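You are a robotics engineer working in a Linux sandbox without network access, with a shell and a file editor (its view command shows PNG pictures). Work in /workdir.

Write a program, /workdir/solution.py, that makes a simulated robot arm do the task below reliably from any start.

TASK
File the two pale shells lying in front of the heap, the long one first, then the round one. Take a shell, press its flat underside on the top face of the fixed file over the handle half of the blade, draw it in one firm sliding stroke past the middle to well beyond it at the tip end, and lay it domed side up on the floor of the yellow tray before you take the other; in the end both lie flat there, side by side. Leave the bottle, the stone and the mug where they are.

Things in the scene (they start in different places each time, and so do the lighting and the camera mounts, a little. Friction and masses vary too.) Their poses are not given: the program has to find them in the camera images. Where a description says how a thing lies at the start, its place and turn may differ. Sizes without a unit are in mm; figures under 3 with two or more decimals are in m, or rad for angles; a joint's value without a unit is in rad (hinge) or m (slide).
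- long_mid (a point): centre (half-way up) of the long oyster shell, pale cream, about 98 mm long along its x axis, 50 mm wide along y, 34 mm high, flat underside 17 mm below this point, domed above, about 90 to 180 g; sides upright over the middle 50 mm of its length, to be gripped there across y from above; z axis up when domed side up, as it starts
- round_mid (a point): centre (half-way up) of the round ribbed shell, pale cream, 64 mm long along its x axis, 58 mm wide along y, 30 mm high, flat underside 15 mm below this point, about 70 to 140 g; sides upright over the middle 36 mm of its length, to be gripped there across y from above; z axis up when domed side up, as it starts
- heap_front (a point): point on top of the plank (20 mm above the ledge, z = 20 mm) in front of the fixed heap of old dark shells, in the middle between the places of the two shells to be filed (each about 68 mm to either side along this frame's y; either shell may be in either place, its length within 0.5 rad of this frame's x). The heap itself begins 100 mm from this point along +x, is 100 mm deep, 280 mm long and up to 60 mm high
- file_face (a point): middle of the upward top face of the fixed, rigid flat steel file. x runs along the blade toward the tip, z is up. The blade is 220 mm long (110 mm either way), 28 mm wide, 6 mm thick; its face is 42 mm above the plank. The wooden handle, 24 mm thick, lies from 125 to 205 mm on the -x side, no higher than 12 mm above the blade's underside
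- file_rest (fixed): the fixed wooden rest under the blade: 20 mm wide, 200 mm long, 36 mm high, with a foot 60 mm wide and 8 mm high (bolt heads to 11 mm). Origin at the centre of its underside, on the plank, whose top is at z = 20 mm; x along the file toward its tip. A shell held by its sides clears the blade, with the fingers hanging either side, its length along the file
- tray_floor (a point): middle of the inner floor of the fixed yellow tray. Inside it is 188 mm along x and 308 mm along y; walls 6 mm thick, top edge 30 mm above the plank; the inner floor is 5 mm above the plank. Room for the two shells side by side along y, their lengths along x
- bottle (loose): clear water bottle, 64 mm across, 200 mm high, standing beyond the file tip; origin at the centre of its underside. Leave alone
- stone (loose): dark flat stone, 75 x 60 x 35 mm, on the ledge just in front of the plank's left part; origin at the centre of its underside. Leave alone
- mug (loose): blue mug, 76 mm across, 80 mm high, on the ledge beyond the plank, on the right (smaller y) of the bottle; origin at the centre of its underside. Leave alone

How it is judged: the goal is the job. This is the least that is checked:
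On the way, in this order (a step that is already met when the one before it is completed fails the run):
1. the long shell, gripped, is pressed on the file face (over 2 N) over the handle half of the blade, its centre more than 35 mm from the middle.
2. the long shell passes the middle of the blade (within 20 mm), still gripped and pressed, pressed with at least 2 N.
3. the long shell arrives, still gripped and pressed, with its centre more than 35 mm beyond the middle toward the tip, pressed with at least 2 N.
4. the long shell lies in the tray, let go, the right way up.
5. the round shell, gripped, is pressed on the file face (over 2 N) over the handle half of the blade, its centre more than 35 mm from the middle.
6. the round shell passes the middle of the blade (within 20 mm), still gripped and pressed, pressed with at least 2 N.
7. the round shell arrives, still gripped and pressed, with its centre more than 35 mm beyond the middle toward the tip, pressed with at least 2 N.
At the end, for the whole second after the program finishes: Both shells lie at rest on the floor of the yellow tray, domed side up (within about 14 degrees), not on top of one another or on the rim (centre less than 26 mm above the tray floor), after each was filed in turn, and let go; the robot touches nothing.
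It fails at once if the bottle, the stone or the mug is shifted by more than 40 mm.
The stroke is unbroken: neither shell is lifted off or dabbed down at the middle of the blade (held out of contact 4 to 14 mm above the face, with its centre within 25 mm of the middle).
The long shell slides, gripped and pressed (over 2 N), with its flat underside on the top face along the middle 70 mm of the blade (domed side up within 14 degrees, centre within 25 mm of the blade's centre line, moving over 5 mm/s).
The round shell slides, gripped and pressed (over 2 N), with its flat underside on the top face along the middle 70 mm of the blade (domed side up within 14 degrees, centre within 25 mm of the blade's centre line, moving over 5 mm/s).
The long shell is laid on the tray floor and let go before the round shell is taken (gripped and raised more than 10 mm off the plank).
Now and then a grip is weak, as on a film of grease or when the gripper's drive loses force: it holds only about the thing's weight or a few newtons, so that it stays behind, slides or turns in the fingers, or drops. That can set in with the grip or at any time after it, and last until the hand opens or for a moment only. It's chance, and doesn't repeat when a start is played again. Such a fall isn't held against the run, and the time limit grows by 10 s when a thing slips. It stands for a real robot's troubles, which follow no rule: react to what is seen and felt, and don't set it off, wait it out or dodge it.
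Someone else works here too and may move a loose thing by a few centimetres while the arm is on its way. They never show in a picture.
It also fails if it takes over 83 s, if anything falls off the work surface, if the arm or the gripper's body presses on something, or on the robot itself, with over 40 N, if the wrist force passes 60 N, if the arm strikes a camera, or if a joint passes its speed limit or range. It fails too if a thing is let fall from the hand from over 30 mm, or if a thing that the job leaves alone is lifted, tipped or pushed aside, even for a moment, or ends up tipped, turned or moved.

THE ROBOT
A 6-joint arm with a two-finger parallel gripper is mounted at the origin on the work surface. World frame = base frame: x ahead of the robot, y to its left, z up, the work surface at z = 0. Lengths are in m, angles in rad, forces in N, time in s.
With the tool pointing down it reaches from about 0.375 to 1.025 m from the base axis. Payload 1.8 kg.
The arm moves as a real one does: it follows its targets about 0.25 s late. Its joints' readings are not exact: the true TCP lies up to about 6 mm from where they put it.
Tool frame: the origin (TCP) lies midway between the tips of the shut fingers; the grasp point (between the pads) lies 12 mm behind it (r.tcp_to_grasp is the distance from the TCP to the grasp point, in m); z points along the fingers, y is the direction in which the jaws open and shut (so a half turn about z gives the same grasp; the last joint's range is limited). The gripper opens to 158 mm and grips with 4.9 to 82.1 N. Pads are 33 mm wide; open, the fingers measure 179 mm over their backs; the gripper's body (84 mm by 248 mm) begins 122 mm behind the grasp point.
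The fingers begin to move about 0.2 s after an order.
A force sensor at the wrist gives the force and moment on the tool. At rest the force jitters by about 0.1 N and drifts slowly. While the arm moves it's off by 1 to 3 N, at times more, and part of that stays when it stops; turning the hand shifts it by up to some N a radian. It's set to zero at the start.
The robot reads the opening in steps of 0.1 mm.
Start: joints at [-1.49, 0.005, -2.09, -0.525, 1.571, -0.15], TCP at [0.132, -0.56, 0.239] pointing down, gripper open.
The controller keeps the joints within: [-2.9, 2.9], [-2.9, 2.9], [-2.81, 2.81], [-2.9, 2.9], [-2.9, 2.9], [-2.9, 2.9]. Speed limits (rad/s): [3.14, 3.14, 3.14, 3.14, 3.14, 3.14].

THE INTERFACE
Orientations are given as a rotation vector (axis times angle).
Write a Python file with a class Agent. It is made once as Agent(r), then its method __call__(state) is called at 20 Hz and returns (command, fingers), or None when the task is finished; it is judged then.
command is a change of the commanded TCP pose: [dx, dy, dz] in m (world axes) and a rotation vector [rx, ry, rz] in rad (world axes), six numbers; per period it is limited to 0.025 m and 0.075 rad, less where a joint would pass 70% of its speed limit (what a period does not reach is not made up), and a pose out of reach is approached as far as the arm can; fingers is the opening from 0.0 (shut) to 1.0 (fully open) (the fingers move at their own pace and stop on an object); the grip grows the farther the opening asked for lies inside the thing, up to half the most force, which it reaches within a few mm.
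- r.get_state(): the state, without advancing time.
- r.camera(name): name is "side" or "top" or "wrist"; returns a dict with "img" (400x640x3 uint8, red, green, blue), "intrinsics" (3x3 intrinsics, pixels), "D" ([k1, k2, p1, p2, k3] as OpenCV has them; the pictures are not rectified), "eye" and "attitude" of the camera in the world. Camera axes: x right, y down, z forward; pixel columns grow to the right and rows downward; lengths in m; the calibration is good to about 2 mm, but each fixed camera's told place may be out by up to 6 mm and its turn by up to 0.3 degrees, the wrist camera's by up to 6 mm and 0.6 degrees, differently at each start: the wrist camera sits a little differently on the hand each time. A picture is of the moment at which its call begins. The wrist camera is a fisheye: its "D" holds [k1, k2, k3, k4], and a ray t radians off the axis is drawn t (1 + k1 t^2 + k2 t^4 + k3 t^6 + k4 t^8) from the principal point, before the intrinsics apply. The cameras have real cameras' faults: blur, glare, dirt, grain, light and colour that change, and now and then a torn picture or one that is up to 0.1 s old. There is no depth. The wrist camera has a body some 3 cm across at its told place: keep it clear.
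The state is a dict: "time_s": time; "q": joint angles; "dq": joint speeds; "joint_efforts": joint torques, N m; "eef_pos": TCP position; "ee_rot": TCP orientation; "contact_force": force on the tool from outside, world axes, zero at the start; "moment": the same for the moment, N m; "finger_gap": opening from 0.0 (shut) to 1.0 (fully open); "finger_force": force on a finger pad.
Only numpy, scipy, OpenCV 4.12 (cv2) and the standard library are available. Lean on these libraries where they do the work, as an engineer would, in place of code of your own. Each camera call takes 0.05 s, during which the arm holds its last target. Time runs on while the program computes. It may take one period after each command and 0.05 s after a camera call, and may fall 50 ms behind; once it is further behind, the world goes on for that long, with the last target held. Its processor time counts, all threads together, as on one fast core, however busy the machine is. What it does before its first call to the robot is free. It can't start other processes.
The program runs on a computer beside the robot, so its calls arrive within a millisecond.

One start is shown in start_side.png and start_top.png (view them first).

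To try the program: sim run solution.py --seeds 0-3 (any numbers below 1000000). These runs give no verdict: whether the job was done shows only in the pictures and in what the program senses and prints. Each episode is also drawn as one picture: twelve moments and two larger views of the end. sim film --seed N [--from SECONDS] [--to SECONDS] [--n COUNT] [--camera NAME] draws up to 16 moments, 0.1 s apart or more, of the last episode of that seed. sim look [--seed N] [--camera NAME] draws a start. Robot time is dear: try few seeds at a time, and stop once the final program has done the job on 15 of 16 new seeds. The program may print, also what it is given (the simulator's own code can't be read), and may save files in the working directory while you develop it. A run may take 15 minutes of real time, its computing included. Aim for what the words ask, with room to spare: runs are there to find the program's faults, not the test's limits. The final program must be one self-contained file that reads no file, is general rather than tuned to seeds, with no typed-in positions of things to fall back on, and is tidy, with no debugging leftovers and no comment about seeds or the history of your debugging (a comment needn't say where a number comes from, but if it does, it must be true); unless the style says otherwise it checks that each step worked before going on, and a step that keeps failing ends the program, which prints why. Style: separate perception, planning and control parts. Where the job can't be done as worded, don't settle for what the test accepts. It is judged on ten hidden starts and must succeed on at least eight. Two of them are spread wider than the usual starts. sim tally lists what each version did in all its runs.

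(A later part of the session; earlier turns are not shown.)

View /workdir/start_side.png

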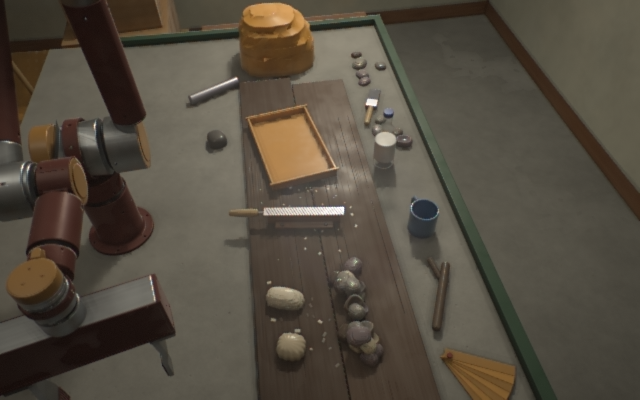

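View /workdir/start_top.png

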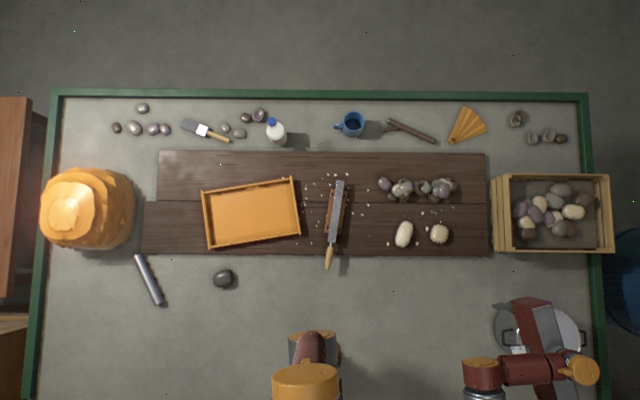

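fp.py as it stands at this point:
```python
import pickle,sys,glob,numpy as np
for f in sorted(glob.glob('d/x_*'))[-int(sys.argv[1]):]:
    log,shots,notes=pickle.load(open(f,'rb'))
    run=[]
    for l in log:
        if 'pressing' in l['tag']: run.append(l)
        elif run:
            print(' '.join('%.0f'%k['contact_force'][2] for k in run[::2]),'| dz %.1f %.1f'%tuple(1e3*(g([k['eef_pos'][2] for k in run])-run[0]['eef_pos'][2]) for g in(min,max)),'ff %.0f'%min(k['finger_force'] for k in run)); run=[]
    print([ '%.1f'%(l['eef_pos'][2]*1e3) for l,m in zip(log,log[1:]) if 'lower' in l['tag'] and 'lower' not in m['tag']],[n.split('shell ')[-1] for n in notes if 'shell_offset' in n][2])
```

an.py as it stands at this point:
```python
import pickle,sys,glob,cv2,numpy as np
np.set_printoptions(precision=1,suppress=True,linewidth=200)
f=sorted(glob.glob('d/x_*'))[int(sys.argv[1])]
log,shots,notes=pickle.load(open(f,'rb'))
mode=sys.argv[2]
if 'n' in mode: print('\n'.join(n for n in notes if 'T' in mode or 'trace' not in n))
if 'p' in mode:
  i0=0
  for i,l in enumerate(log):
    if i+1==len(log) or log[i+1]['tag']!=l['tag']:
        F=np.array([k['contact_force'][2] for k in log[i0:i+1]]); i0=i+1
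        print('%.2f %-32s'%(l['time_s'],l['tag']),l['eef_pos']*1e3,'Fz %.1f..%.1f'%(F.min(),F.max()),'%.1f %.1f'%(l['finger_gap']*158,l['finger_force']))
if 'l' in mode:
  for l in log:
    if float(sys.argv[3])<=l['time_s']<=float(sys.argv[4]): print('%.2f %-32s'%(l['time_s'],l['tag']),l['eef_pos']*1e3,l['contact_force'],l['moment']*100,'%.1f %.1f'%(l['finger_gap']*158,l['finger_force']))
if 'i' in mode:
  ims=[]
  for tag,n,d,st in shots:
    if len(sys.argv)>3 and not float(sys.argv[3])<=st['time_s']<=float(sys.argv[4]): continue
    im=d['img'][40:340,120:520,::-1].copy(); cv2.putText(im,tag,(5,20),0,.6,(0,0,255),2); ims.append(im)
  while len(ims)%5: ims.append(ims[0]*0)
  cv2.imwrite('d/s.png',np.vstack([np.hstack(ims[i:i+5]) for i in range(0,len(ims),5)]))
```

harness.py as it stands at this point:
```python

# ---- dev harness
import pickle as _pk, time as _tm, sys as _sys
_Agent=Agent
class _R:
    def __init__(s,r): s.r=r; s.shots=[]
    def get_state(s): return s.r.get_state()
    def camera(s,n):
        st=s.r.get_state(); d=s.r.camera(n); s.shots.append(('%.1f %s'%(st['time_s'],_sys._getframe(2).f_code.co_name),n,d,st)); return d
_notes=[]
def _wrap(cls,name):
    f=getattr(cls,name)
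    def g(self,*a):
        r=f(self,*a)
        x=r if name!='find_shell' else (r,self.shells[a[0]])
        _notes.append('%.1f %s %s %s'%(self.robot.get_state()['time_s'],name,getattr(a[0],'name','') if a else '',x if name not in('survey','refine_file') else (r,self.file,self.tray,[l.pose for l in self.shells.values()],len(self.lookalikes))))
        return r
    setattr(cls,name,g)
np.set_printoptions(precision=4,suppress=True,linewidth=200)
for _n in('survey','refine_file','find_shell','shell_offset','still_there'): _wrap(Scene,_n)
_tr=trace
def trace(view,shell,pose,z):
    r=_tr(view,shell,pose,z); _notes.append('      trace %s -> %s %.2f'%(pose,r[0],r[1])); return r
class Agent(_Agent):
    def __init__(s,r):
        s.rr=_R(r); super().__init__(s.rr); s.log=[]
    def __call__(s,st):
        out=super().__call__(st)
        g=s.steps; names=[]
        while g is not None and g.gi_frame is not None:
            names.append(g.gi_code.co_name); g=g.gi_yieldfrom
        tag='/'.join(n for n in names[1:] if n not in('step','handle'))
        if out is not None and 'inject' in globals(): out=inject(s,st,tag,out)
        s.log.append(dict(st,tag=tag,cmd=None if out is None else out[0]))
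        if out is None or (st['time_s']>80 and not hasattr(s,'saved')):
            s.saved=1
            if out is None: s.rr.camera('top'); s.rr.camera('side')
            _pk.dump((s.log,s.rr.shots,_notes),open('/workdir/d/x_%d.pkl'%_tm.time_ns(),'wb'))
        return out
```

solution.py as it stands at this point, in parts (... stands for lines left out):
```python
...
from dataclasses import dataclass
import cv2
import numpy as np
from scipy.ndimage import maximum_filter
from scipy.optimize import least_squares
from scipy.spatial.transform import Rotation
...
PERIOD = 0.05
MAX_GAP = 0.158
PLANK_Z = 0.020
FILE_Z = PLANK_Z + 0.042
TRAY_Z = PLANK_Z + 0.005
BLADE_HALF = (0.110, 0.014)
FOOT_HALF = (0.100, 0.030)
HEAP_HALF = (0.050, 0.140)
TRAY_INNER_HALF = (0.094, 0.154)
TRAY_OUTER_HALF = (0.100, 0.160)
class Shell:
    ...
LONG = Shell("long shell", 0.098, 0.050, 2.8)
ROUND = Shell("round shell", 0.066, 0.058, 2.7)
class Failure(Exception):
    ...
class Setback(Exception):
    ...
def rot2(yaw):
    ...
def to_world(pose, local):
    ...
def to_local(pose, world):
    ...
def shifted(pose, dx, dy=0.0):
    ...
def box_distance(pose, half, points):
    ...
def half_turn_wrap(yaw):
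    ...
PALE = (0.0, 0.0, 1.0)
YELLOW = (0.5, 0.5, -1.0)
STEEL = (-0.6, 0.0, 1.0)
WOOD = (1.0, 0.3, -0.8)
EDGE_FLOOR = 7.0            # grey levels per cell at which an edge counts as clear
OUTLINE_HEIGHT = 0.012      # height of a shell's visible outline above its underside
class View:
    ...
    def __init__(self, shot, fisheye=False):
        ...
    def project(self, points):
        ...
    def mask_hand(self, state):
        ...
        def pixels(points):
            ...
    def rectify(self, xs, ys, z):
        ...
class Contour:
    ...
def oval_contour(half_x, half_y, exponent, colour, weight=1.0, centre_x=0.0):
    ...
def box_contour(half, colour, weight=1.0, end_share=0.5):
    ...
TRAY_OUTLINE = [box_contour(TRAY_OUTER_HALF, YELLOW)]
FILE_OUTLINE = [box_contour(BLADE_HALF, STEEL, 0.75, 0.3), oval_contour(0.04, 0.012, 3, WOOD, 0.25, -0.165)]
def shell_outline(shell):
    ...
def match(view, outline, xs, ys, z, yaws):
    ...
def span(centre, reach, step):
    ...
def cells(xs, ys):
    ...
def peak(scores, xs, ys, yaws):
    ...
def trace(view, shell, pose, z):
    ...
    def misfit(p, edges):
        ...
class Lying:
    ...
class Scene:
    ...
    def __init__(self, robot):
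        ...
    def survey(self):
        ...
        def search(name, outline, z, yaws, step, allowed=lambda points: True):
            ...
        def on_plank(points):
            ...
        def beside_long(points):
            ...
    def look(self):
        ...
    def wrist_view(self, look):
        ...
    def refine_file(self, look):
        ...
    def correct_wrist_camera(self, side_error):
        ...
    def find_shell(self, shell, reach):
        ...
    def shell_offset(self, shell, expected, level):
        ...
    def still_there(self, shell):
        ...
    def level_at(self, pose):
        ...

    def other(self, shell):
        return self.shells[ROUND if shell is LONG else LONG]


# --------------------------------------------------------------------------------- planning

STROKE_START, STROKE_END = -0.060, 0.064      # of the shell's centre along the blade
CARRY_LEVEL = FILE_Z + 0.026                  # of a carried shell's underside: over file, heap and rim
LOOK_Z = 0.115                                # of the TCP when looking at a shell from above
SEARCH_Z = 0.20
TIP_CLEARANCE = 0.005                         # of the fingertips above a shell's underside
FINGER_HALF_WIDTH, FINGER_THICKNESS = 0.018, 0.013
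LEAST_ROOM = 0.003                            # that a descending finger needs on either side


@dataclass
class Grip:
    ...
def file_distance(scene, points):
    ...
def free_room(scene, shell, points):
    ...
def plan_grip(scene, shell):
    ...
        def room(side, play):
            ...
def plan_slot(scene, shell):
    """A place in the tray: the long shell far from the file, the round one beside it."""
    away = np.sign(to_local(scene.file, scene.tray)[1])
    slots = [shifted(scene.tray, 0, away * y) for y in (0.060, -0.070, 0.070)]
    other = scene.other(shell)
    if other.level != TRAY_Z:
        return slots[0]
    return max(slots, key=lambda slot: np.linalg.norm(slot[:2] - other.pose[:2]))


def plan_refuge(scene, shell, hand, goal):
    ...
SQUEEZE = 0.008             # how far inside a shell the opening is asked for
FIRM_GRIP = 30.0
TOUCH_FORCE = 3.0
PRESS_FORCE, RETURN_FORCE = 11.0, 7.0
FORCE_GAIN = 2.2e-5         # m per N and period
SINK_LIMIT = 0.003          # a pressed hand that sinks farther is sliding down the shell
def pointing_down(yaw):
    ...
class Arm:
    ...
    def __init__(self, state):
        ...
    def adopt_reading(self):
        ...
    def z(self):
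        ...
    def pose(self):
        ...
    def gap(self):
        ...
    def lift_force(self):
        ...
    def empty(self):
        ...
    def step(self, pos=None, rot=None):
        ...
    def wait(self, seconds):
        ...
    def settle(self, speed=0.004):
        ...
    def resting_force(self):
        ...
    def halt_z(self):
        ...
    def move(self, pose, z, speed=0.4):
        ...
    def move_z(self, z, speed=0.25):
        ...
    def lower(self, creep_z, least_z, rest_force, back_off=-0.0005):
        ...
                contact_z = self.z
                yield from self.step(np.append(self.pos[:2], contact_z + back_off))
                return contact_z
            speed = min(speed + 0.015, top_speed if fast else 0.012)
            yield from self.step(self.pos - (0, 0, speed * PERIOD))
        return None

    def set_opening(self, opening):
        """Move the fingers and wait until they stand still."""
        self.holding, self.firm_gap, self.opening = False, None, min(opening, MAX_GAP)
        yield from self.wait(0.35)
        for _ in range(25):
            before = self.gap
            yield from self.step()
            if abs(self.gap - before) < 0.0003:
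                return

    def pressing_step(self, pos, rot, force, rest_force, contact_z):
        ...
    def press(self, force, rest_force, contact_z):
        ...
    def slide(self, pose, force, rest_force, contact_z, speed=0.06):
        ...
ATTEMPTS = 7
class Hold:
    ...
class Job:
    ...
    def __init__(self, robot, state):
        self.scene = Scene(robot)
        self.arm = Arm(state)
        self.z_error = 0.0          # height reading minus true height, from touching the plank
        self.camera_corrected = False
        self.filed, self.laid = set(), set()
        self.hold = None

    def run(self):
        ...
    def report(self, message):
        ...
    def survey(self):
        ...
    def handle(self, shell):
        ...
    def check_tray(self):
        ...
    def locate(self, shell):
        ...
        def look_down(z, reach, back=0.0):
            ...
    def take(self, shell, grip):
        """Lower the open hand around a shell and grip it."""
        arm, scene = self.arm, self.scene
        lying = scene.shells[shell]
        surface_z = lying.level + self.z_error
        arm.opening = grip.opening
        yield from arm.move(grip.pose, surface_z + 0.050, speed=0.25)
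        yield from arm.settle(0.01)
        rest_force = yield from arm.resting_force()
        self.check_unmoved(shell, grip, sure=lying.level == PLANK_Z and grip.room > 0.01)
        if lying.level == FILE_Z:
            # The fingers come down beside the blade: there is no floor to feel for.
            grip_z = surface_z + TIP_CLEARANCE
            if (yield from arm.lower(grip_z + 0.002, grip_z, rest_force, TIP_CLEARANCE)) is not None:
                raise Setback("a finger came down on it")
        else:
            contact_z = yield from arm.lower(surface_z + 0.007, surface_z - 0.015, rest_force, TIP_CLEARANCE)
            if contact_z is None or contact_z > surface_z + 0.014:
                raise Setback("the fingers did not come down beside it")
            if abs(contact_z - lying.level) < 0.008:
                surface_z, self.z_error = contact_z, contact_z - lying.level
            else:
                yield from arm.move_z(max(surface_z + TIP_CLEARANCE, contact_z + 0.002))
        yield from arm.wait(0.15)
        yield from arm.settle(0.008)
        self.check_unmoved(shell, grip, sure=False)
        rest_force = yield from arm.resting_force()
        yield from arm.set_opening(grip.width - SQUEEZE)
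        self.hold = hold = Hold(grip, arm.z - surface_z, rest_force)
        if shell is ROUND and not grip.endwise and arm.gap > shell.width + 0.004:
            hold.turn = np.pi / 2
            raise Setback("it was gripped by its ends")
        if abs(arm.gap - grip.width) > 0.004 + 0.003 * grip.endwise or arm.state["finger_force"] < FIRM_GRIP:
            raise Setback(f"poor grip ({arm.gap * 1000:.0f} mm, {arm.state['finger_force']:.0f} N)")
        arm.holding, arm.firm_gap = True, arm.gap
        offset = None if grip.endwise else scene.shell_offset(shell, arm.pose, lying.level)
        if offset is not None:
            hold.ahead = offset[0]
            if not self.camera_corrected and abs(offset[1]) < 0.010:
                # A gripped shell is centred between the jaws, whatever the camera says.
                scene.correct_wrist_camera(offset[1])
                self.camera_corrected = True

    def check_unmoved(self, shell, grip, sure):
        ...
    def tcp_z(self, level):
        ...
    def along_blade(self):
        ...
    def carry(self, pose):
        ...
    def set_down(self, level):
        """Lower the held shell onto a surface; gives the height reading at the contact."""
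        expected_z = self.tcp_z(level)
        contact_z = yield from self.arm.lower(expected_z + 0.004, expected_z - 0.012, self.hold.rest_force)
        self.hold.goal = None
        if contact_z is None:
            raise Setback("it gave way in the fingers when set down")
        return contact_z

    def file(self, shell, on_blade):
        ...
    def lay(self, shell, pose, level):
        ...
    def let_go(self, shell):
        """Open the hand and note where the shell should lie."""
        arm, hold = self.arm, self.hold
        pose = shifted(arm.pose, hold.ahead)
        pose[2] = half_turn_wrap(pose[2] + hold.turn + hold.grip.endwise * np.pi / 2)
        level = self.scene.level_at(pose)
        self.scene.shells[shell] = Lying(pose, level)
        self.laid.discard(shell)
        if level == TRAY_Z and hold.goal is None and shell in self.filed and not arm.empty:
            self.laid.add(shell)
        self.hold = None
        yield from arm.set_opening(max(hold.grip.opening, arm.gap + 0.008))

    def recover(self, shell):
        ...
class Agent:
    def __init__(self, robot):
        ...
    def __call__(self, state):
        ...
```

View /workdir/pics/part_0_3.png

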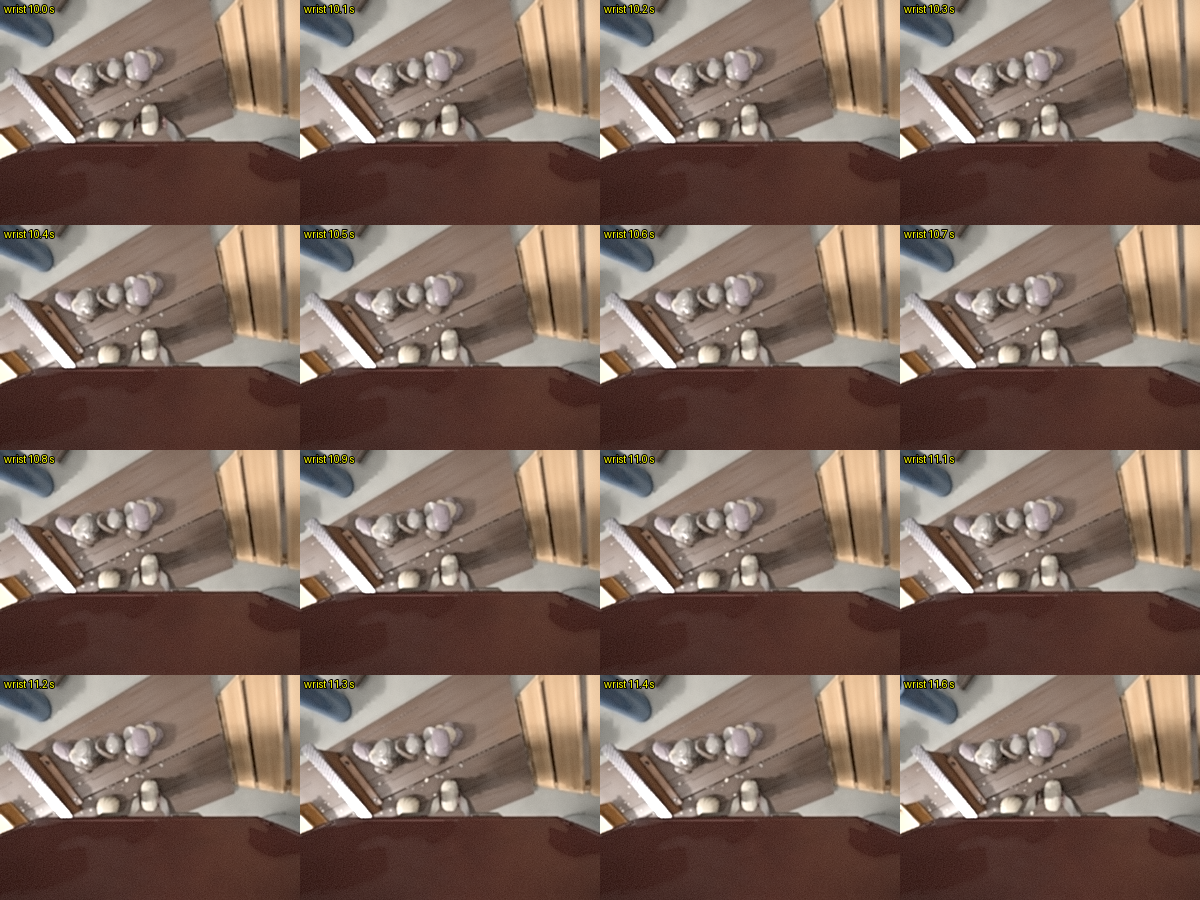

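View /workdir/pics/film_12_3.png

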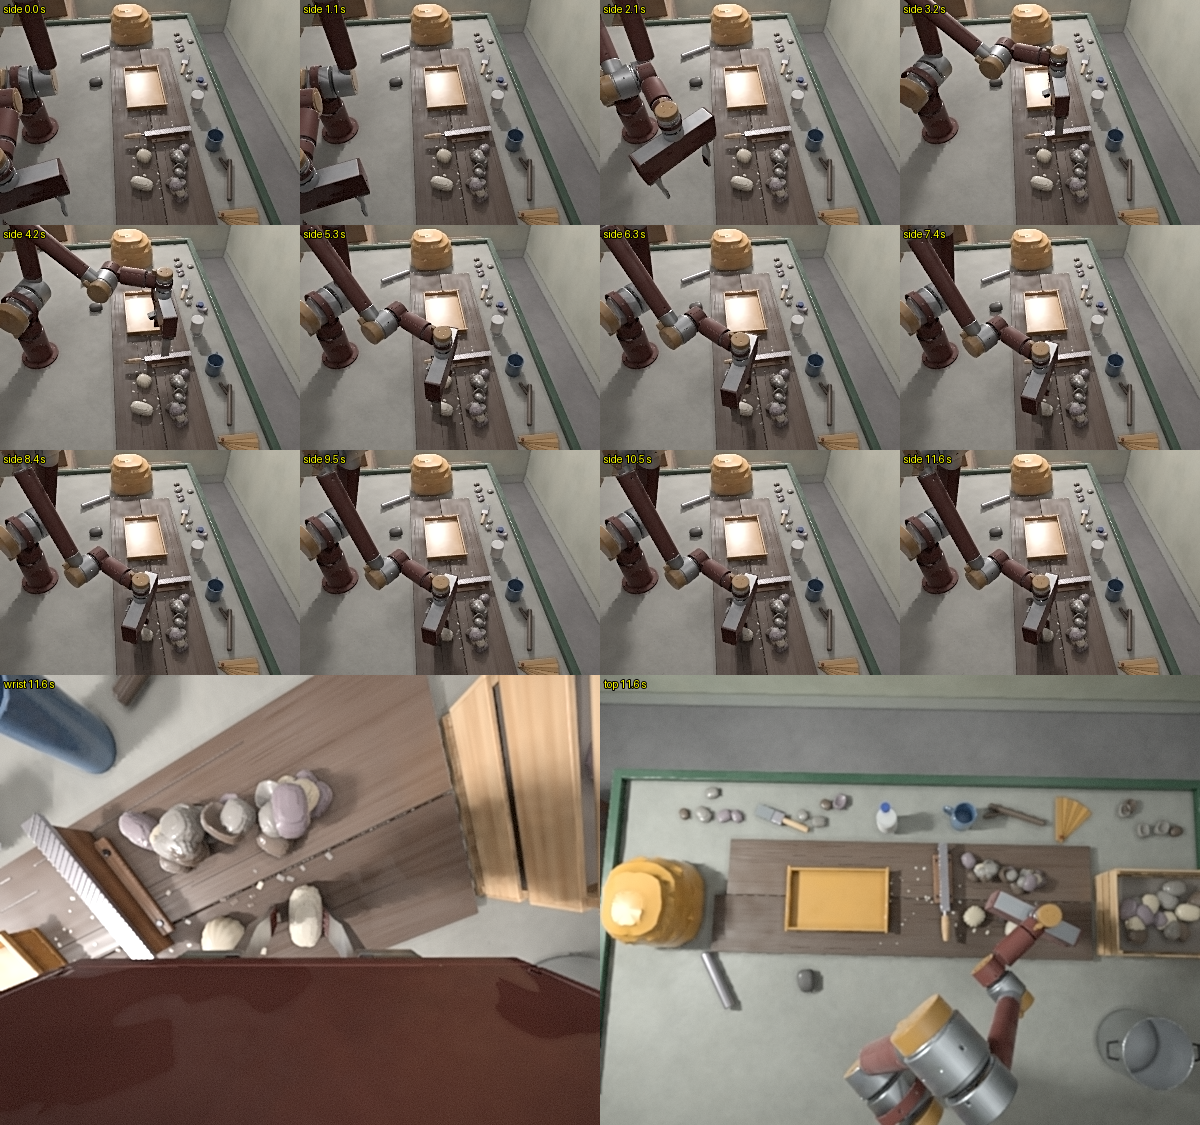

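```bash
cd /workdir; python3 - <<'E'
s=open('solution.py').read()
def rep(a,b):
    global s
    assert s.count(a)==1,(s.count(a),a); s=s.replace(a,b)
rep('''    def set_opening(self, opening):''','''    def unload(self, z, rest_force):
        """Rise to z, and on until nothing is pressed: fingers that move on a floor jam."""
        yield from self.step(np.append(self.pos[:2], z))
        for count in range(24):
            pressing = self.lift_force - rest_force > 2.0
            if not pressing and self.z > z - 0.002:
                return
            yield from self.step(self.pos + (0, 0, 0.0003 * (pressing and count > 5)))

    def set_opening(self, opening):''')
rep('''            else:
                yield from arm.move_z(max(surface_z + TIP_CLEARANCE, contact_z + 0.002))
        yield from arm.wait(0.15)
''','''            yield from arm.unload(max(surface_z + TIP_CLEARANCE, contact_z + 0.004), rest_force)
''')
rep("surface_z - 0.015, rest_force, TIP_CLEARANCE)","surface_z - 0.015, rest_force, 0.005)")
rep("TIP_CLEARANCE = 0.005","TIP_CLEARANCE = 0.007")
rep("STROKE_START, STROKE_END = -0.060, 0.064","STROKE_START, STROKE_END = -0.060, 0.062")
rep('''        yield from self.arm.lower(''' if False else '''        contact_z = yield from self.arm.lower(expected_z + 0.004, expected_z - 0.012, self.hold.rest_force)
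''','''        contact_z = yield from self.arm.lower(expected_z + 0.004, expected_z - 0.009, self.hold.rest_force)
''')
rep('''        self.hold = None
        yield from arm.set_opening(''','''        arm.holding, arm.firm_gap = False, None
        if level != FILE_Z and arm.z < self.tcp_z(level) + 0.003:
            yield from arm.unload(max(arm.z, self.tcp_z(level)), hold.rest_force)
        self.hold = None
        yield from arm.set_opening(''')
rep("slots = [shifted(scene.tray, 0, away * y)","slots = [shifted(scene.tray, -0.012, away * y)")
open('solution.py','w').write(s)
s=open('harness.py').read()
s=s.replace("(st['time_s']>80 and not hasattr(s,'saved'))","((st['time_s']>80 or np.linalg.norm(st['contact_force'])>42) and not hasattr(s,'saved'))")
open('harness.py','w').write(s)
E
cat solution.py harness.py > dev.py; sim run dev.py --seeds 5-8;sim run dev.py --seeds 9-12
```

```text
seed 5: ran (61.57 s, 1.12 s of it while the program computed)
  peaks (forces smoothed over 0.04 s; joint_speed as a share of its limit): {'wrist_N': 18.49, 'joint_speed': 0.3}
  printed:
     19.0 s  long shell filed from -59 to 62 mm, with at least 8.8 N
     26.7 s  long shell laid in the tray
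     35.4 s  round shell: the grip has weakened
     36.2 s  round shell: it gave way in the fingers when set down
     51.8 s  round shell filed from -58 to 63 mm, with at least 6.5 N
     58.7 s  round shell laid in the tray
     60.1 s  done: both shells are filed and lie in the tray
seed 6: ran (50.38 s, 1.03 s of it while the program computed)
  peaks (forces smoothed over 0.04 s; joint_speed as a share of its limit): {'wrist_N': 15.44, 'joint_speed': 0.34}
  printed:
     18.3 s  long shell filed from -58 to 63 mm, with at least 8.0 N
     26.1 s  long shell laid in the tray
     40.4 s  round shell filed from -58 to 63 mm, with at least 7.2 N
     47.5 s  round shell laid in the tray
     48.9 s  done: both shells are filed and lie in the tray
seed 7: ran (52.81 s, 1.01 s of it while the program computed)
  peaks (forces smoothed over 0.04 s; joint_speed as a share of its limit): {'wrist_N': 18.4, 'joint_speed': 0.43}
  printed:
     18.0 s  long shell filed from -57 to 62 mm, with at least 7.1 N
     26.2 s  long shell laid in the tray
     42.5 s  round shell filed from -57 to 62 mm, with at least 7.8 N
     50.0 s  round shell laid in the tray
     51.3 s  done: both shells are filed and lie in the tray
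seed 8: ran (63.95 s, 1.05 s of it while the program computed)
  peaks (forces smoothed over 0.04 s; joint_speed as a share of its limit): {'wrist_N': 25.45, 'joint_speed': 0.42}
  printed:
     19.6 s  long shell filed from -59 to 60 mm, with at least 10.7 N
     27.9 s  long shell laid in the tray
     37.9 s  round shell: the grip has weakened
     53.7 s  round shell filed from -57 to 62 mm, with at least 6.0 N
     61.1 s  round shell laid in the tray
     62.5 s  done: both shells are filed and lie in the tray
seed 5 drawn, picture: /workdir/pics/film_16_5.png
seed 6 drawn, picture: /workdir/pics/film_16_6.png
seed 7 drawn, picture: /workdir/pics/film_16_7.png
seed 8 drawn, picture: /workdir/pics/film_16_8.png
4 run
seed 9: ran (62.68 s, 1.23 s of it while the program computed)
  peaks (forces smoothed over 0.04 s; joint_speed as a share of its limit): {'wrist_N': 19.22, 'joint_speed': 0.3}
  printed:
     18.3 s  long shell: it gave way in the fingers when pressed
     28.2 s  long shell filed from -58 to 62 mm, with at least 9.1 N
     35.8 s  long shell laid in the tray
     52.7 s  round shell filed from -58 to 62 mm, with at least 8.9 N
     59.8 s  round shell laid in the tray
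     61.2 s  done: both shells are filed and lie in the tray
seed 10: ran (69.55 s, 1.05 s of it while the program computed)
  peaks (forces smoothed over 0.04 s; joint_speed as a share of its limit): {'wrist_N': 21.75, 'joint_speed': 0.32}
  printed:
     18.9 s  long shell filed from -58 to 61 mm, with at least 8.8 N
     26.6 s  long shell laid in the tray
     35.0 s  round shell: the grip has weakened
     35.9 s  round shell: it gave way in the fingers when set down
     43.5 s  round shell: the grip has weakened
     59.6 s  round shell filed from -59 to 59 mm, with at least 11.7 N
     66.7 s  round shell laid in the tray
     68.0 s  done: both shells are filed and lie in the tray
seed 11: ran (52.18 s, 1.07 s of it while the program computed)
  peaks (forces smoothed over 0.04 s; joint_speed as a share of its limit): {'wrist_N': 20.98, 'joint_speed': 0.31}
  printed:
     18.4 s  long shell filed from -58 to 62 mm, with at least 6.8 N
     26.6 s  long shell laid in the tray
     41.8 s  round shell filed from -58 to 62 mm, with at least 8.5 N
     49.3 s  round shell laid in the tray
     50.7 s  done: both shells are filed and lie in the tray
seed 12: ran (52.7 s, 1.2 s of it while the program computed)
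  peaks (forces smoothed over 0.04 s; joint_speed as a share of its limit): {'wrist_N': 15.17, 'joint_speed': 0.31}
  printed:
     17.9 s  long shell filed from -58 to 61 mm, with at least 8.9 N
     26.0 s  long shell laid in the tray
     42.3 s  round shell filed from -58 to 61 mm, with at least 7.5 N
     49.9 s  round shell laid in the tray
     51.2 s  done: both shells are filed and lie in the tray
seed 9 drawn, picture: /workdir/pics/film_20_9.png
seed 10 drawn, picture: /workdir/pics/film_20_10.png
seed 11 drawn, picture: /workdir/pics/film_20_11.png
seed 12 drawn, picture: /workdir/pics/film_20_12.png
4 run
```

```bash
cd /workdir; cat > ev.py <<'E'
import pickle,sys,glob,numpy as np,cv2,re
ims=[]
for f in sorted(glob.glob('d/x_*'))[-int(sys.argv[1]):]:
    log,shots,notes=pickle.load(open(f,'rb'))
    print(f[-8:],'None:',[n for n in notes if 'trace' not in n and (n.endswith('None') or 'False' in n)], 'cam',[n.split('shell ')[-1] for n in notes if 'shell_offset' in n][2])
    # lowest share used per shell_offset
    sh=[];cur=[]
    for n in notes:
        if 'trace' in n: cur.append(float(n.split()[-1]))
        else:
            if cur: sh.append(max(cur))
            cur=[]
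    print('   shares',sh)
    last=None
    for i,l in enumerate(log):
        if l['tag'].startswith('recover') and not log[i-1]['tag'].startswith('recover'):
            print('   event',round(l['time_s'],1),log[i-1]['tag'],' '.join('%.0f/%.0f/%.0f'%(k['eef_pos'][2]*1e3,k['finger_force'],k['contact_force'][2]) for k in log[i-6:i+36:2]))
    w=[s for s in shots if s[1]=='wrist']; ims.append(w[-1][2]['img'][70:290,170:470,::-1])
while len(ims)%4: ims.append(ims[0]*0)
cv2.imwrite('d/s.png',np.vstack([np.hstack(ims[i:i+4]) for i in range(0,len(ims),4)]))
E
python3 ev.py 8; python3 fp.py 8; python3 an.py -1 p
```

View /workdir/d/s.png

```text
7148.pkl None: [] cam [-0.0007  0.0024]
   shares [0.99, 0.99, 0.99, 0.97, 0.82, 0.94, 1.0, 0.96, 0.93, 0.94, 0.87, 0.96]
1212.pkl None: [] cam [-0.0005 -0.0011]
   shares [0.96, 0.95, 0.97, 0.94, 0.71, 0.88, 0.93, 0.92, 0.87, 0.92, 0.86, 0.86]
6573.pkl None: [] cam [0.0003 0.003 ]
   shares [0.87, 0.84, 0.93, 0.91, 0.71, 0.83, 0.93, 0.97, 0.98, 0.92, 0.97, 0.97, 0.97, 0.97, 0.85, 0.86]
   event 37.9 file/carry/move 99/41/-0 99/41/-1 99/41/-2 99/23/-1 99/41/-2 99/41/-1 99/41/-1 98/41/-1 99/41/-1 99/41/-1 99/41/-1 99/41/-1 100/41/-1 98/41/-1 93/41/-1 89/41/-1 84/41/-1 80/41/-1 76/41/-1 72/41/-2 68/41/-1
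7750.pkl None: [] cam [-0.0009 -0.0005]
   shares [0.98, 0.85, 0.84, 0.95, 0.86, 0.83, 1.0, 1.0, 1.0, 1.0, 1.0, 1.0, 0.99, 0.97, 0.79, 0.82]
   event 35.4 file/carry/move_z/move 31/0/-0 31/0/-0 31/41/-1 31/22/-1 31/16/-1 32/16/-1 31/16/-1 32/16/-1 31/16/1 30/16/1 28/16/1 26/16/1 25/16/1 25/16/0 25/16/-2 27/16/-0 29/16/-1 30/16/-1 31/16/-1 31/0/-0 32/0/-0
7505.pkl None: [] cam [-0.0005 -0.001 ]
   shares [0.97, 0.96, 0.95, 0.91, 0.81, 0.82, 0.99, 0.99, 1.0, 0.91, 0.85, 0.87]
6302.pkl None: [] cam [-0.0016  0.0019]
   shares [0.99, 0.98, 0.98, 0.97, 0.82, 0.86, 1.0, 0.94, 1.0, 0.98, 0.73, 0.78]
1481.pkl None: [] cam [-0.0004 -0.0015]
   shares [0.98, 0.84, 0.78, 0.96, 0.82, 0.98, 0.93, 0.81, 0.93, 0.84, 0.97, 0.9, 0.79, 0.85, 0.83, 0.72]
   event 18.3 file/press/pressing_step 71/41/5 70/41/5 70/41/5 69/41/5 69/41/5 69/41/7 68/0/1 66/0/-0 66/0/0 67/0/-0 67/0/0 67/0/-1 71/0/-1 80/0/0 92/0/0 102/0/1 109/0/0 114/0/-0 120/0/0 125/0/1 129/0/0
3202.pkl None: [] cam [-0.0004  0.005 ]
   shares [1.0, 1.0, 1.0, 1.0, 0.77, 0.86, 0.98, 0.97, 0.98, 0.93, 0.97, 0.97, 0.97, 0.96, 0.98, 0.97, 0.98, 0.96, 0.82, 0.93]
   event 35.0 file/carry/move_z/move 31/0/-0 31/0/0 31/41/-0 31/27/-0 31/18/-0 31/18/-0 31/18/-0 31/18/-0 31/18/2 30/18/2 28/18/2 26/18/2 25/18/2 25/18/1 25/18/-1 28/18/-0 29/18/-1 30/18/-1 31/18/-1 31/0/-0 32/0/0
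   event 43.5 file/carry/move_z/move 32/41/0 32/41/-1 34/41/-2 40/11/-2 49/41/2 48/41/-2 45/41/0 42/41/-1 39/41/-1 37/41/5 36/41/5 36/41/5 36/0/0 35/0/-0 35/0/1 35/0/0 36/0/0 37/0/-1 42/0/-1 50/0/-1 63/0/-0
7 7 6 7 9 8 8 9 9 10 10 10 11 11 11 11 12 12 12 12 12 12 12 11 11 11 11 11 | dz -0.0 0.5 ff 41
8 6 7 7 9 7 7 7 8 8 9 9 9 10 11 11 12 11 11 11 11 11 11 11 12 11 11 11 | dz -0.0 0.6 ff 41
['24.3', '73.1', '38.0', '24.6', '72.5', '36.9'] [-0.0007  0.0024]
8 7 7 7 9 8 8 9 8 9 10 10 10 11 12 11 11 11 11 11 11 11 11 12 12 12 12 11 | dz -0.0 0.6 ff 41
7 6 7 8 10 7 8 8 9 9 10 10 10 10 11 11 11 11 12 11 11 11 11 11 11 12 11 11 | dz -0.0 0.6 ff 41
['24.8', '72.5', '37.3', '24.0', '72.7', '37.1'] [-0.0005 -0.0011]
2 2 2 3 3 8 10 14 20 17 13 12 12 11 11 11 11 11 11 11 11 11 11 11 11 11 12 12 11 11 12 11 | dz -0.2 0.4 ff 41
8 7 7 7 6 5 6 6 7 8 9 10 10 11 11 11 11 11 11 12 11 12 11 11 11 12 11 11 | dz 0.0 0.7 ff 41
['24.5', '73.2', '37.8', '23.8', '35.9', '23.6', '73.6', '37.8'] [0.0003 0.003 ]
5 5 6 6 6 6 6 6 6 8 8 12 19 16 12 12 12 11 11 12 11 11 11 11 11 11 12 12 12 12 12 11 11 12 11 11 | dz -0.0 0.7 ff 41
8 7 7 7 7 6 7 8 9 9 10 10 10 10 12 11 11 11 12 12 12 12 12 12 11 12 12 12 | dz -0.0 0.6 ff 41
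['24.1', '72.8', '37.3', '24.7', '26.5', '24.7', '73.6', '37.8'] [-0.0009 -0.0005]
6 6 7 10 13 9 8 9 10 10 10 11 11 11 11 11 12 12 12 11 12 12 12 12 11 11 11 11 | dz -0.0 0.6 ff 41
9 7 8 8 9 7 8 8 8 9 9 10 10 11 10 11 11 11 12 12 12 11 11 12 11 11 11 11 | dz 0.0 0.6 ff 41
['24.4', '72.7', '37.8', '23.7', '72.6', '37.2'] [-0.0005 -0.001 ]
8 7 8 8 9 8 7 8 9 9 10 10 11 10 11 11 11 11 11 11 11 11 11 11 11 11 11 11 | dz -0.0 0.7 ff 41
8 8 8 8 9 7 8 8 9 10 10 11 11 11 12 12 12 12 12 12 12 12 12 12 12 12 12 12 | dz -0.0 0.6 ff 41
['24.1', '72.8', '37.6', '24.6', '73.2', '37.7'] [-0.0016  0.0019]
5 3 4 4 5 5 5 5 5 5 5 5 5 5 | dz -2.8 0.0 ff 41
0 1 1 2 4 5 6 7 7 8 8 8 8 7 8 7 7 9 11 17 19 16 13 13 12 12 13 12 12 12 13 13 12 12 13 13 13 13 13 12 12 12 13 12 | dz -0.0 0.7 ff 41
6 5 6 6 5 6 6 5 5 5 5 7 8 10 15 16 14 12 12 12 12 12 12 11 11 12 12 12 12 12 12 12 11 12 12 12 11 11 12 | dz -0.1 0.6 ff 41
['24.8', '72.4', '80.4', '38.9', '24.3', '73.2', '37.5'] [-0.0004 -0.0015]
5 5 5 5 5 5 5 5 7 8 9 15 18 15 12 12 11 10 11 11 11 12 11 10 11 11 11 12 12 11 11 11 11 11 11 11 | dz -0.1 0.5 ff 41
3 2 3 3 3 4 5 11 14 20 21 16 14 14 14 13 12 12 12 12 12 12 12 11 12 12 11 12 12 11 12 12 12 12 | dz -0.1 0.5 ff 41
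['23.9', '72.8', '37.3', '24.5', '26.4', '24.5', '36.5', '24.5', '73.3', '37.5'] [-0.0004  0.005 ]
3.52 survey/move                      [508.9  16.5 185.6] Fz -1.7..2.2 158.0 0.0
3.67 survey/settle/wait               [519.8  33.1 183.8] Fz -0.8..0.3 158.0 0.0
4.17 survey/settle                    [528.4  43.2 181.5] Fz -0.2..0.6 158.0 0.0
5.55 locate/look_down/move            [ 502.4 -180.3  123. ] Fz -1.5..0.8 158.0 0.0
5.70 locate/look_down/settle/wait     [ 499.4 -205.   117.4] Fz -0.4..-0.0 158.0 0.0
6.25 locate/look_down/settle          [ 498.4 -222.9  115.2] Fz -0.9..0.0 158.0 0.0
6.85 take/move                        [ 501.5 -225.8   92.8] Fz -0.3..1.2 86.9 0.0
7.00 take/settle/wait                 [ 500.6 -225.4   79. ] Fz -1.0..-0.3 82.3 0.0
7.25 take/settle                      [ 501.4 -225.8   71.9] Fz -0.8..-0.3 82.0 0.0
7.40 take/resting_force               [ 501.4 -225.7   70.9] Fz -0.2..0.1 82.0 0.0
9.45 take/lower                       [ 501.3 -225.6   23.9] Fz -0.5..7.2 82.0 3.4
10.00 take/unload                      [ 500.1 -225.    28.9] Fz -0.4..17.7 82.0 0.0
10.15 take/settle/wait                 [ 500.  -224.8   29.7] Fz -0.3..0.0 82.0 0.0
10.20 take/settle                      [ 500.  -224.8   29.8] Fz -0.1..-0.1 82.0 0.0
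10.40 take/resting_force               [ 500.2 -224.8   30.1] Fz -0.2..-0.0 82.0 0.0
10.75 take/set_opening/wait            [ 501.1 -225.5   30.8] Fz -0.3..0.1 63.5 0.0
10.85 take/set_opening                 [ 501.2 -225.6   30.9] Fz -0.2..0.3 49.9 40.9
11.65 file/carry/move_z/move           [ 501.6 -225.8   76.7] Fz -2.1..0.0 49.9 40.9
11.75 file/carry                       [ 501.9 -226.    86.6] Fz -1.0..-0.7 49.9 40.9
13.20 file/carry/move                  [501.   18.9  98.2] Fz -2.1..0.3 49.9 40.9
13.35 file/carry/settle/wait           [500.3  38.5  98.5] Fz -1.4..-1.0 49.9 40.9
13.80 file/carry/settle                [500.3  51.   98.5] Fz -1.4..-0.8 49.9 40.9
13.95 file/carry/resting_force         [500.9  51.4  98.5] Fz -1.4..-1.2 49.9 40.9
15.25 file/set_down/lower              [502.3  51.8  72.8] Fz -2.1..2.4 49.9 40.9
16.10 file/press/pressing_step         [503.6  51.9  72.8] Fz 4.5..7.0 49.9 40.9
18.80 file/slide/pressing_step         [621.   32.3  73.3] Fz 7.2..18.8 49.9 40.9
19.30 lay/carry/move_z/move            [615.3  31.8  75.2] Fz -2.9..11.0 49.9 40.9
19.40 lay/carry                        [618.   29.9  84.4] Fz -2.6..-0.2 49.9 40.9
21.35 lay/carry/move                   [487.2 349.8 101.3] Fz -3.1..1.0 49.9 40.9
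21.50 lay/carry/settle/wait            [481.3 364.1  99.8] Fz -2.2..-1.4 49.9 40.9
21.85 lay/carry/settle                 [477.9 372.8  98.7] Fz -1.8..-1.3 49.9 40.9
22.00 lay/carry/resting_force          [477.7 373.4  98.7] Fz -1.2..-1.2 49.9 40.9
24.00 lay/set_down/lower               [477.7 374.2  37.3] Fz -1.8..3.3 49.9 40.9
24.95 lay/let_go/unload                [476.5 373.5  37.4] Fz 0.8..5.5 49.9 40.9
25.30 lay/let_go/set_opening/wait      [476.4 373.4  39.8] Fz -1.6..-0.2 68.4 0.0
25.50 lay/let_go/set_opening           [476.5 373.4  40.2] Fz -0.3..0.0 81.9 0.0
26.20 move_z/move                      [477.4 374.5  88.3] Fz -1.0..0.6 82.0 0.0
26.35 settle/wait                      [477.8 374.9 104.5] Fz 0.3..0.6 82.0 0.0
26.50 settle                           [477.  374.4 110.8] Fz 0.3..1.0 82.0 0.0
29.40 locate/look_down/move            [ 512.8 -338.3  116.5] Fz -1.7..1.2 158.0 0.0
29.55 locate/look_down/settle/wait     [ 513.4 -353.7  115.3] Fz -0.9..0.1 158.0 0.0
30.00 locate/look_down/settle          [ 514.  -363.6  114.9] Fz -0.6..0.1 158.0 0.0
30.60 take/move                        [ 516.7 -369.6   95.5] Fz -0.9..0.7 92.8 0.0
30.75 take/settle/wait                 [ 515.5 -369.9   82.2] Fz -0.7..-0.3 90.1 0.0
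31.00 take/settle                      [ 516.2 -371.1   75.9] Fz -0.3..0.0 90.0 0.0
31.15 take/resting_force               [ 516.2 -371.2   74.9] Fz -0.2..-0.1 90.0 0.0
33.45 take/lower                       [ 516.  -371.2   24.5] Fz -0.7..6.1 90.0 3.0
34.00 take/unload                      [ 515.4 -370.3   29.5] Fz -0.3..13.1 90.0 0.0
34.15 take/settle/wait                 [ 515.3 -370.4   30.5] Fz 0.1..0.2 90.0 0.0
34.20 take/settle                      [ 515.3 -370.3   30.6] Fz 0.1..0.1 90.0 0.0
34.40 take/resting_force               [ 515.1 -370.3   30.8] Fz 0.0..0.2 90.0 0.0
34.75 take/set_opening/wait            [ 515.7 -370.9   31.4] Fz -0.3..0.2 71.5 0.0
34.85 take/set_opening                 [ 515.7 -371.    31.4] Fz -0.6..-0.4 58.0 40.9
34.90 file/carry/move_z/move           [ 515.8 -371.    31.4] Fz -0.0..-0.0 58.0 40.9
35.00 recover/halt_z                   [ 515.7 -371.    31.4] Fz -0.3..-0.3 57.9 27.2
35.80 recover/set_down/lower           [ 516.7 -371.5   26.4] Fz -0.3..2.3 58.0 18.2
36.30 recover/let_go/unload            [ 515.9 -371.1   29.3] Fz -1.2..1.8 58.0 18.2
36.65 recover/let_go/set_opening/wait  [ 516.2 -371.4   31.7] Fz -1.0..0.3 76.5 0.0
36.85 recover/let_go/set_opening       [ 516.  -371.2   31.6] Fz -0.1..0.2 89.8 0.0
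37.55 locate/look_down/move_z/move     [ 516.  -371.1   84.7] Fz -1.3..1.0 90.0 0.0
37.70 locate/look_down/move            [ 516.5 -371.6  103.2] Fz 0.2..1.3 90.0 0.0
37.85 locate/look_down/settle/wait     [ 516.1 -371.2  110.4] Fz 0.2..0.5 96.5 0.0
38.25 locate/look_down/settle          [ 515.8 -372.   114.3] Fz -0.3..0.1 157.9 0.0
38.80 take/move                        [ 517.7 -373.6  100. ] Fz -0.2..1.2 98.0 0.0
38.95 take/settle/wait                 [ 515.5 -371.8   84.4] Fz -0.9..-0.2 90.4 0.0
39.20 take/settle                      [ 515.9 -372.    77.1] Fz -0.8..0.0 90.0 0.0
39.35 take/resting_force               [ 515.9 -372.    76.1] Fz -0.2..-0.1 90.0 0.0
41.75 take/lower                       [ 516.4 -371.    24.5] Fz -0.5..4.9 90.0 2.5
42.20 take/unload                      [ 515.5 -370.5   28.8] Fz -0.4..12.3 90.0 0.0
42.35 take/settle/wait                 [ 515.5 -370.2   30.4] Fz -0.2..-0.0 90.0 0.0
42.40 take/settle                      [ 515.4 -370.3   30.8] Fz -0.0..-0.0 90.0 0.0
42.60 take/resting_force               [ 515.4 -370.1   31.3] Fz -0.1..0.0 90.0 0.0
42.95 take/set_opening/wait            [ 515.9 -370.6   31.8] Fz -0.3..0.0 71.5 0.0
43.05 take/set_opening                 [ 516.1 -370.7   32. ] Fz -0.2..0.4 57.9 41.0
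43.45 file/carry/move_z/move           [ 515.4 -370.1   36.4] Fz -2.0..0.2 57.9 41.0
43.50 recover/halt_z                   [ 515.6 -370.3   39.9] Fz -2.1..-2.1 58.0 11.4
44.10 recover/set_down/lower           [ 517.3 -372.3   36.5] Fz -1.6..5.4 57.9 41.0
44.45 recover/let_go/set_opening/wait  [ 516.8 -371.3   34.6] Fz -0.5..6.5 76.4 0.0
44.65 recover/let_go/set_opening       [ 516.  -370.5   34.2] Fz -0.4..0.7 89.8 0.0
45.35 locate/look_down/move_z/move     [ 515.1 -369.6   85.7] Fz -1.3..1.5 90.0 0.0
45.55 locate/look_down/move            [ 516.1 -370.4  106.8] Fz 0.2..1.2 90.0 0.0
45.70 locate/look_down/settle/wait     [ 516.5 -370.9  111.8] Fz 0.4..0.9 108.6 0.0
46.10 locate/look_down/settle          [ 517.6 -372.   115. ] Fz -0.1..0.1 158.0 0.0
46.70 take/move                        [ 519.3 -373.4   97.1] Fz -0.3..1.5 92.8 0.0
46.85 take/settle/wait                 [ 518.  -372.3   83.5] Fz -0.7..-0.1 90.1 0.0
47.10 take/settle                      [ 518.4 -372.8   76.9] Fz -0.4..-0.0 90.0 0.0
47.25 take/resting_force               [ 518.4 -372.7   75.9] Fz -0.0..0.1 90.0 0.0
49.65 take/lower                       [ 517.8 -373.2   24.5] Fz -0.2..4.3 90.0 1.7
50.15 take/unload                      [ 517.1 -372.5   29.3] Fz -0.2..12.4 90.0 0.0
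50.30 take/settle/wait                 [ 516.9 -372.5   30.6] Fz -0.0..0.2 90.0 0.0
50.35 take/settle                      [ 517.  -372.3   30.8] Fz 0.1..0.1 90.0 0.0
50.55 take/resting_force               [ 516.9 -372.2   31.2] Fz -0.1..0.3 90.0 0.0
50.90 take/set_opening/wait            [ 517.5 -372.9   31.8] Fz -0.2..0.3 71.5 0.0
51.00 take/set_opening                 [ 517.5 -373.    31.8] Fz 0.1..1.6 57.9 41.0
51.80 file/carry/move_z/move           [ 518.3 -373.7   78.4] Fz -1.9..-0.1 57.9 41.0
51.90 file/carry                       [ 518.4 -373.7   88.1] Fz -0.1..0.1 57.9 41.0
54.10 file/carry/move                  [503.1  28.5 101.6] Fz -3.3..0.7 57.9 41.0
54.25 file/carry/settle/wait           [502.5  42.5 101.8] Fz -1.1..-0.7 57.9 41.0
54.70 file/carry/settle                [501.4  51.2 100.8] Fz -1.1..-0.5 57.9 41.0
54.85 file/carry/resting_force         [501.1  51.5 100.2] Fz -1.1..-0.8 57.9 41.0
56.20 file/set_down/lower              [501.9  51.7  73.3] Fz -1.4..2.6 57.9 41.0
56.85 file/press/pressing_step         [502.9  51.7  73.3] Fz 2.2..4.6 57.9 41.0
59.55 file/slide/pressing_step         [618.7  32.4  73.8] Fz 8.8..22.1 57.9 41.0
60.05 lay/carry/move_z/move            [613.   32.   75.4] Fz -2.3..11.5 57.9 41.0
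60.15 lay/carry                        [616.1  30.1  84.6] Fz -2.3..-0.4 57.9 41.0
61.55 lay/carry/move                   [490.1 217.3 101. ] Fz -2.3..0.8 57.9 41.0
61.70 lay/carry/settle/wait            [478.9 233.4 101. ] Fz -2.0..-1.4 57.9 41.0
62.10 lay/carry/settle                 [471.6 243.1 100.3] Fz -1.3..-0.7 57.9 41.0
62.25 lay/carry/resting_force          [471.2 243.6 100.3] Fz -0.9..-0.8 57.9 41.0
64.35 lay/set_down/lower               [471.3 244.3  37.5] Fz -1.4..2.4 57.9 41.0
65.05 lay/let_go/unload                [470.4 244.1  37.5] Fz 1.9..5.4 57.9 41.0
65.40 lay/let_go/set_opening/wait      [469.8 243.8  39.1] Fz -1.0..1.1 76.5 0.0
65.60 lay/let_go/set_opening           [469.9 243.8  39.5] Fz -0.1..0.1 89.8 0.0
66.30 move_z/move                      [470.4 244.   87.5] Fz -1.3..0.6 90.0 0.0
66.45 settle/wait                      [470.8 244.2 104. ] Fz 0.1..1.1 90.0 0.0
66.65 settle                           [470.3 244.  112.1] Fz 0.2..0.8 90.0 0.0
67.50 check_tray/move                  [482.2 292.7 174.2] Fz -1.0..1.3 158.0 0.0
67.65 check_tray/settle/wait           [484.8 305.2 189.8] Fz 0.9..1.3 158.0 0.0
68.00 check_tray/settle                [485.4 312.4 198.8] Fz 0.2..1.1 158.0 0.0
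68.05                                  [485.5 312.6 199.2] Fz 0.1..0.1 158.0 0.0
```

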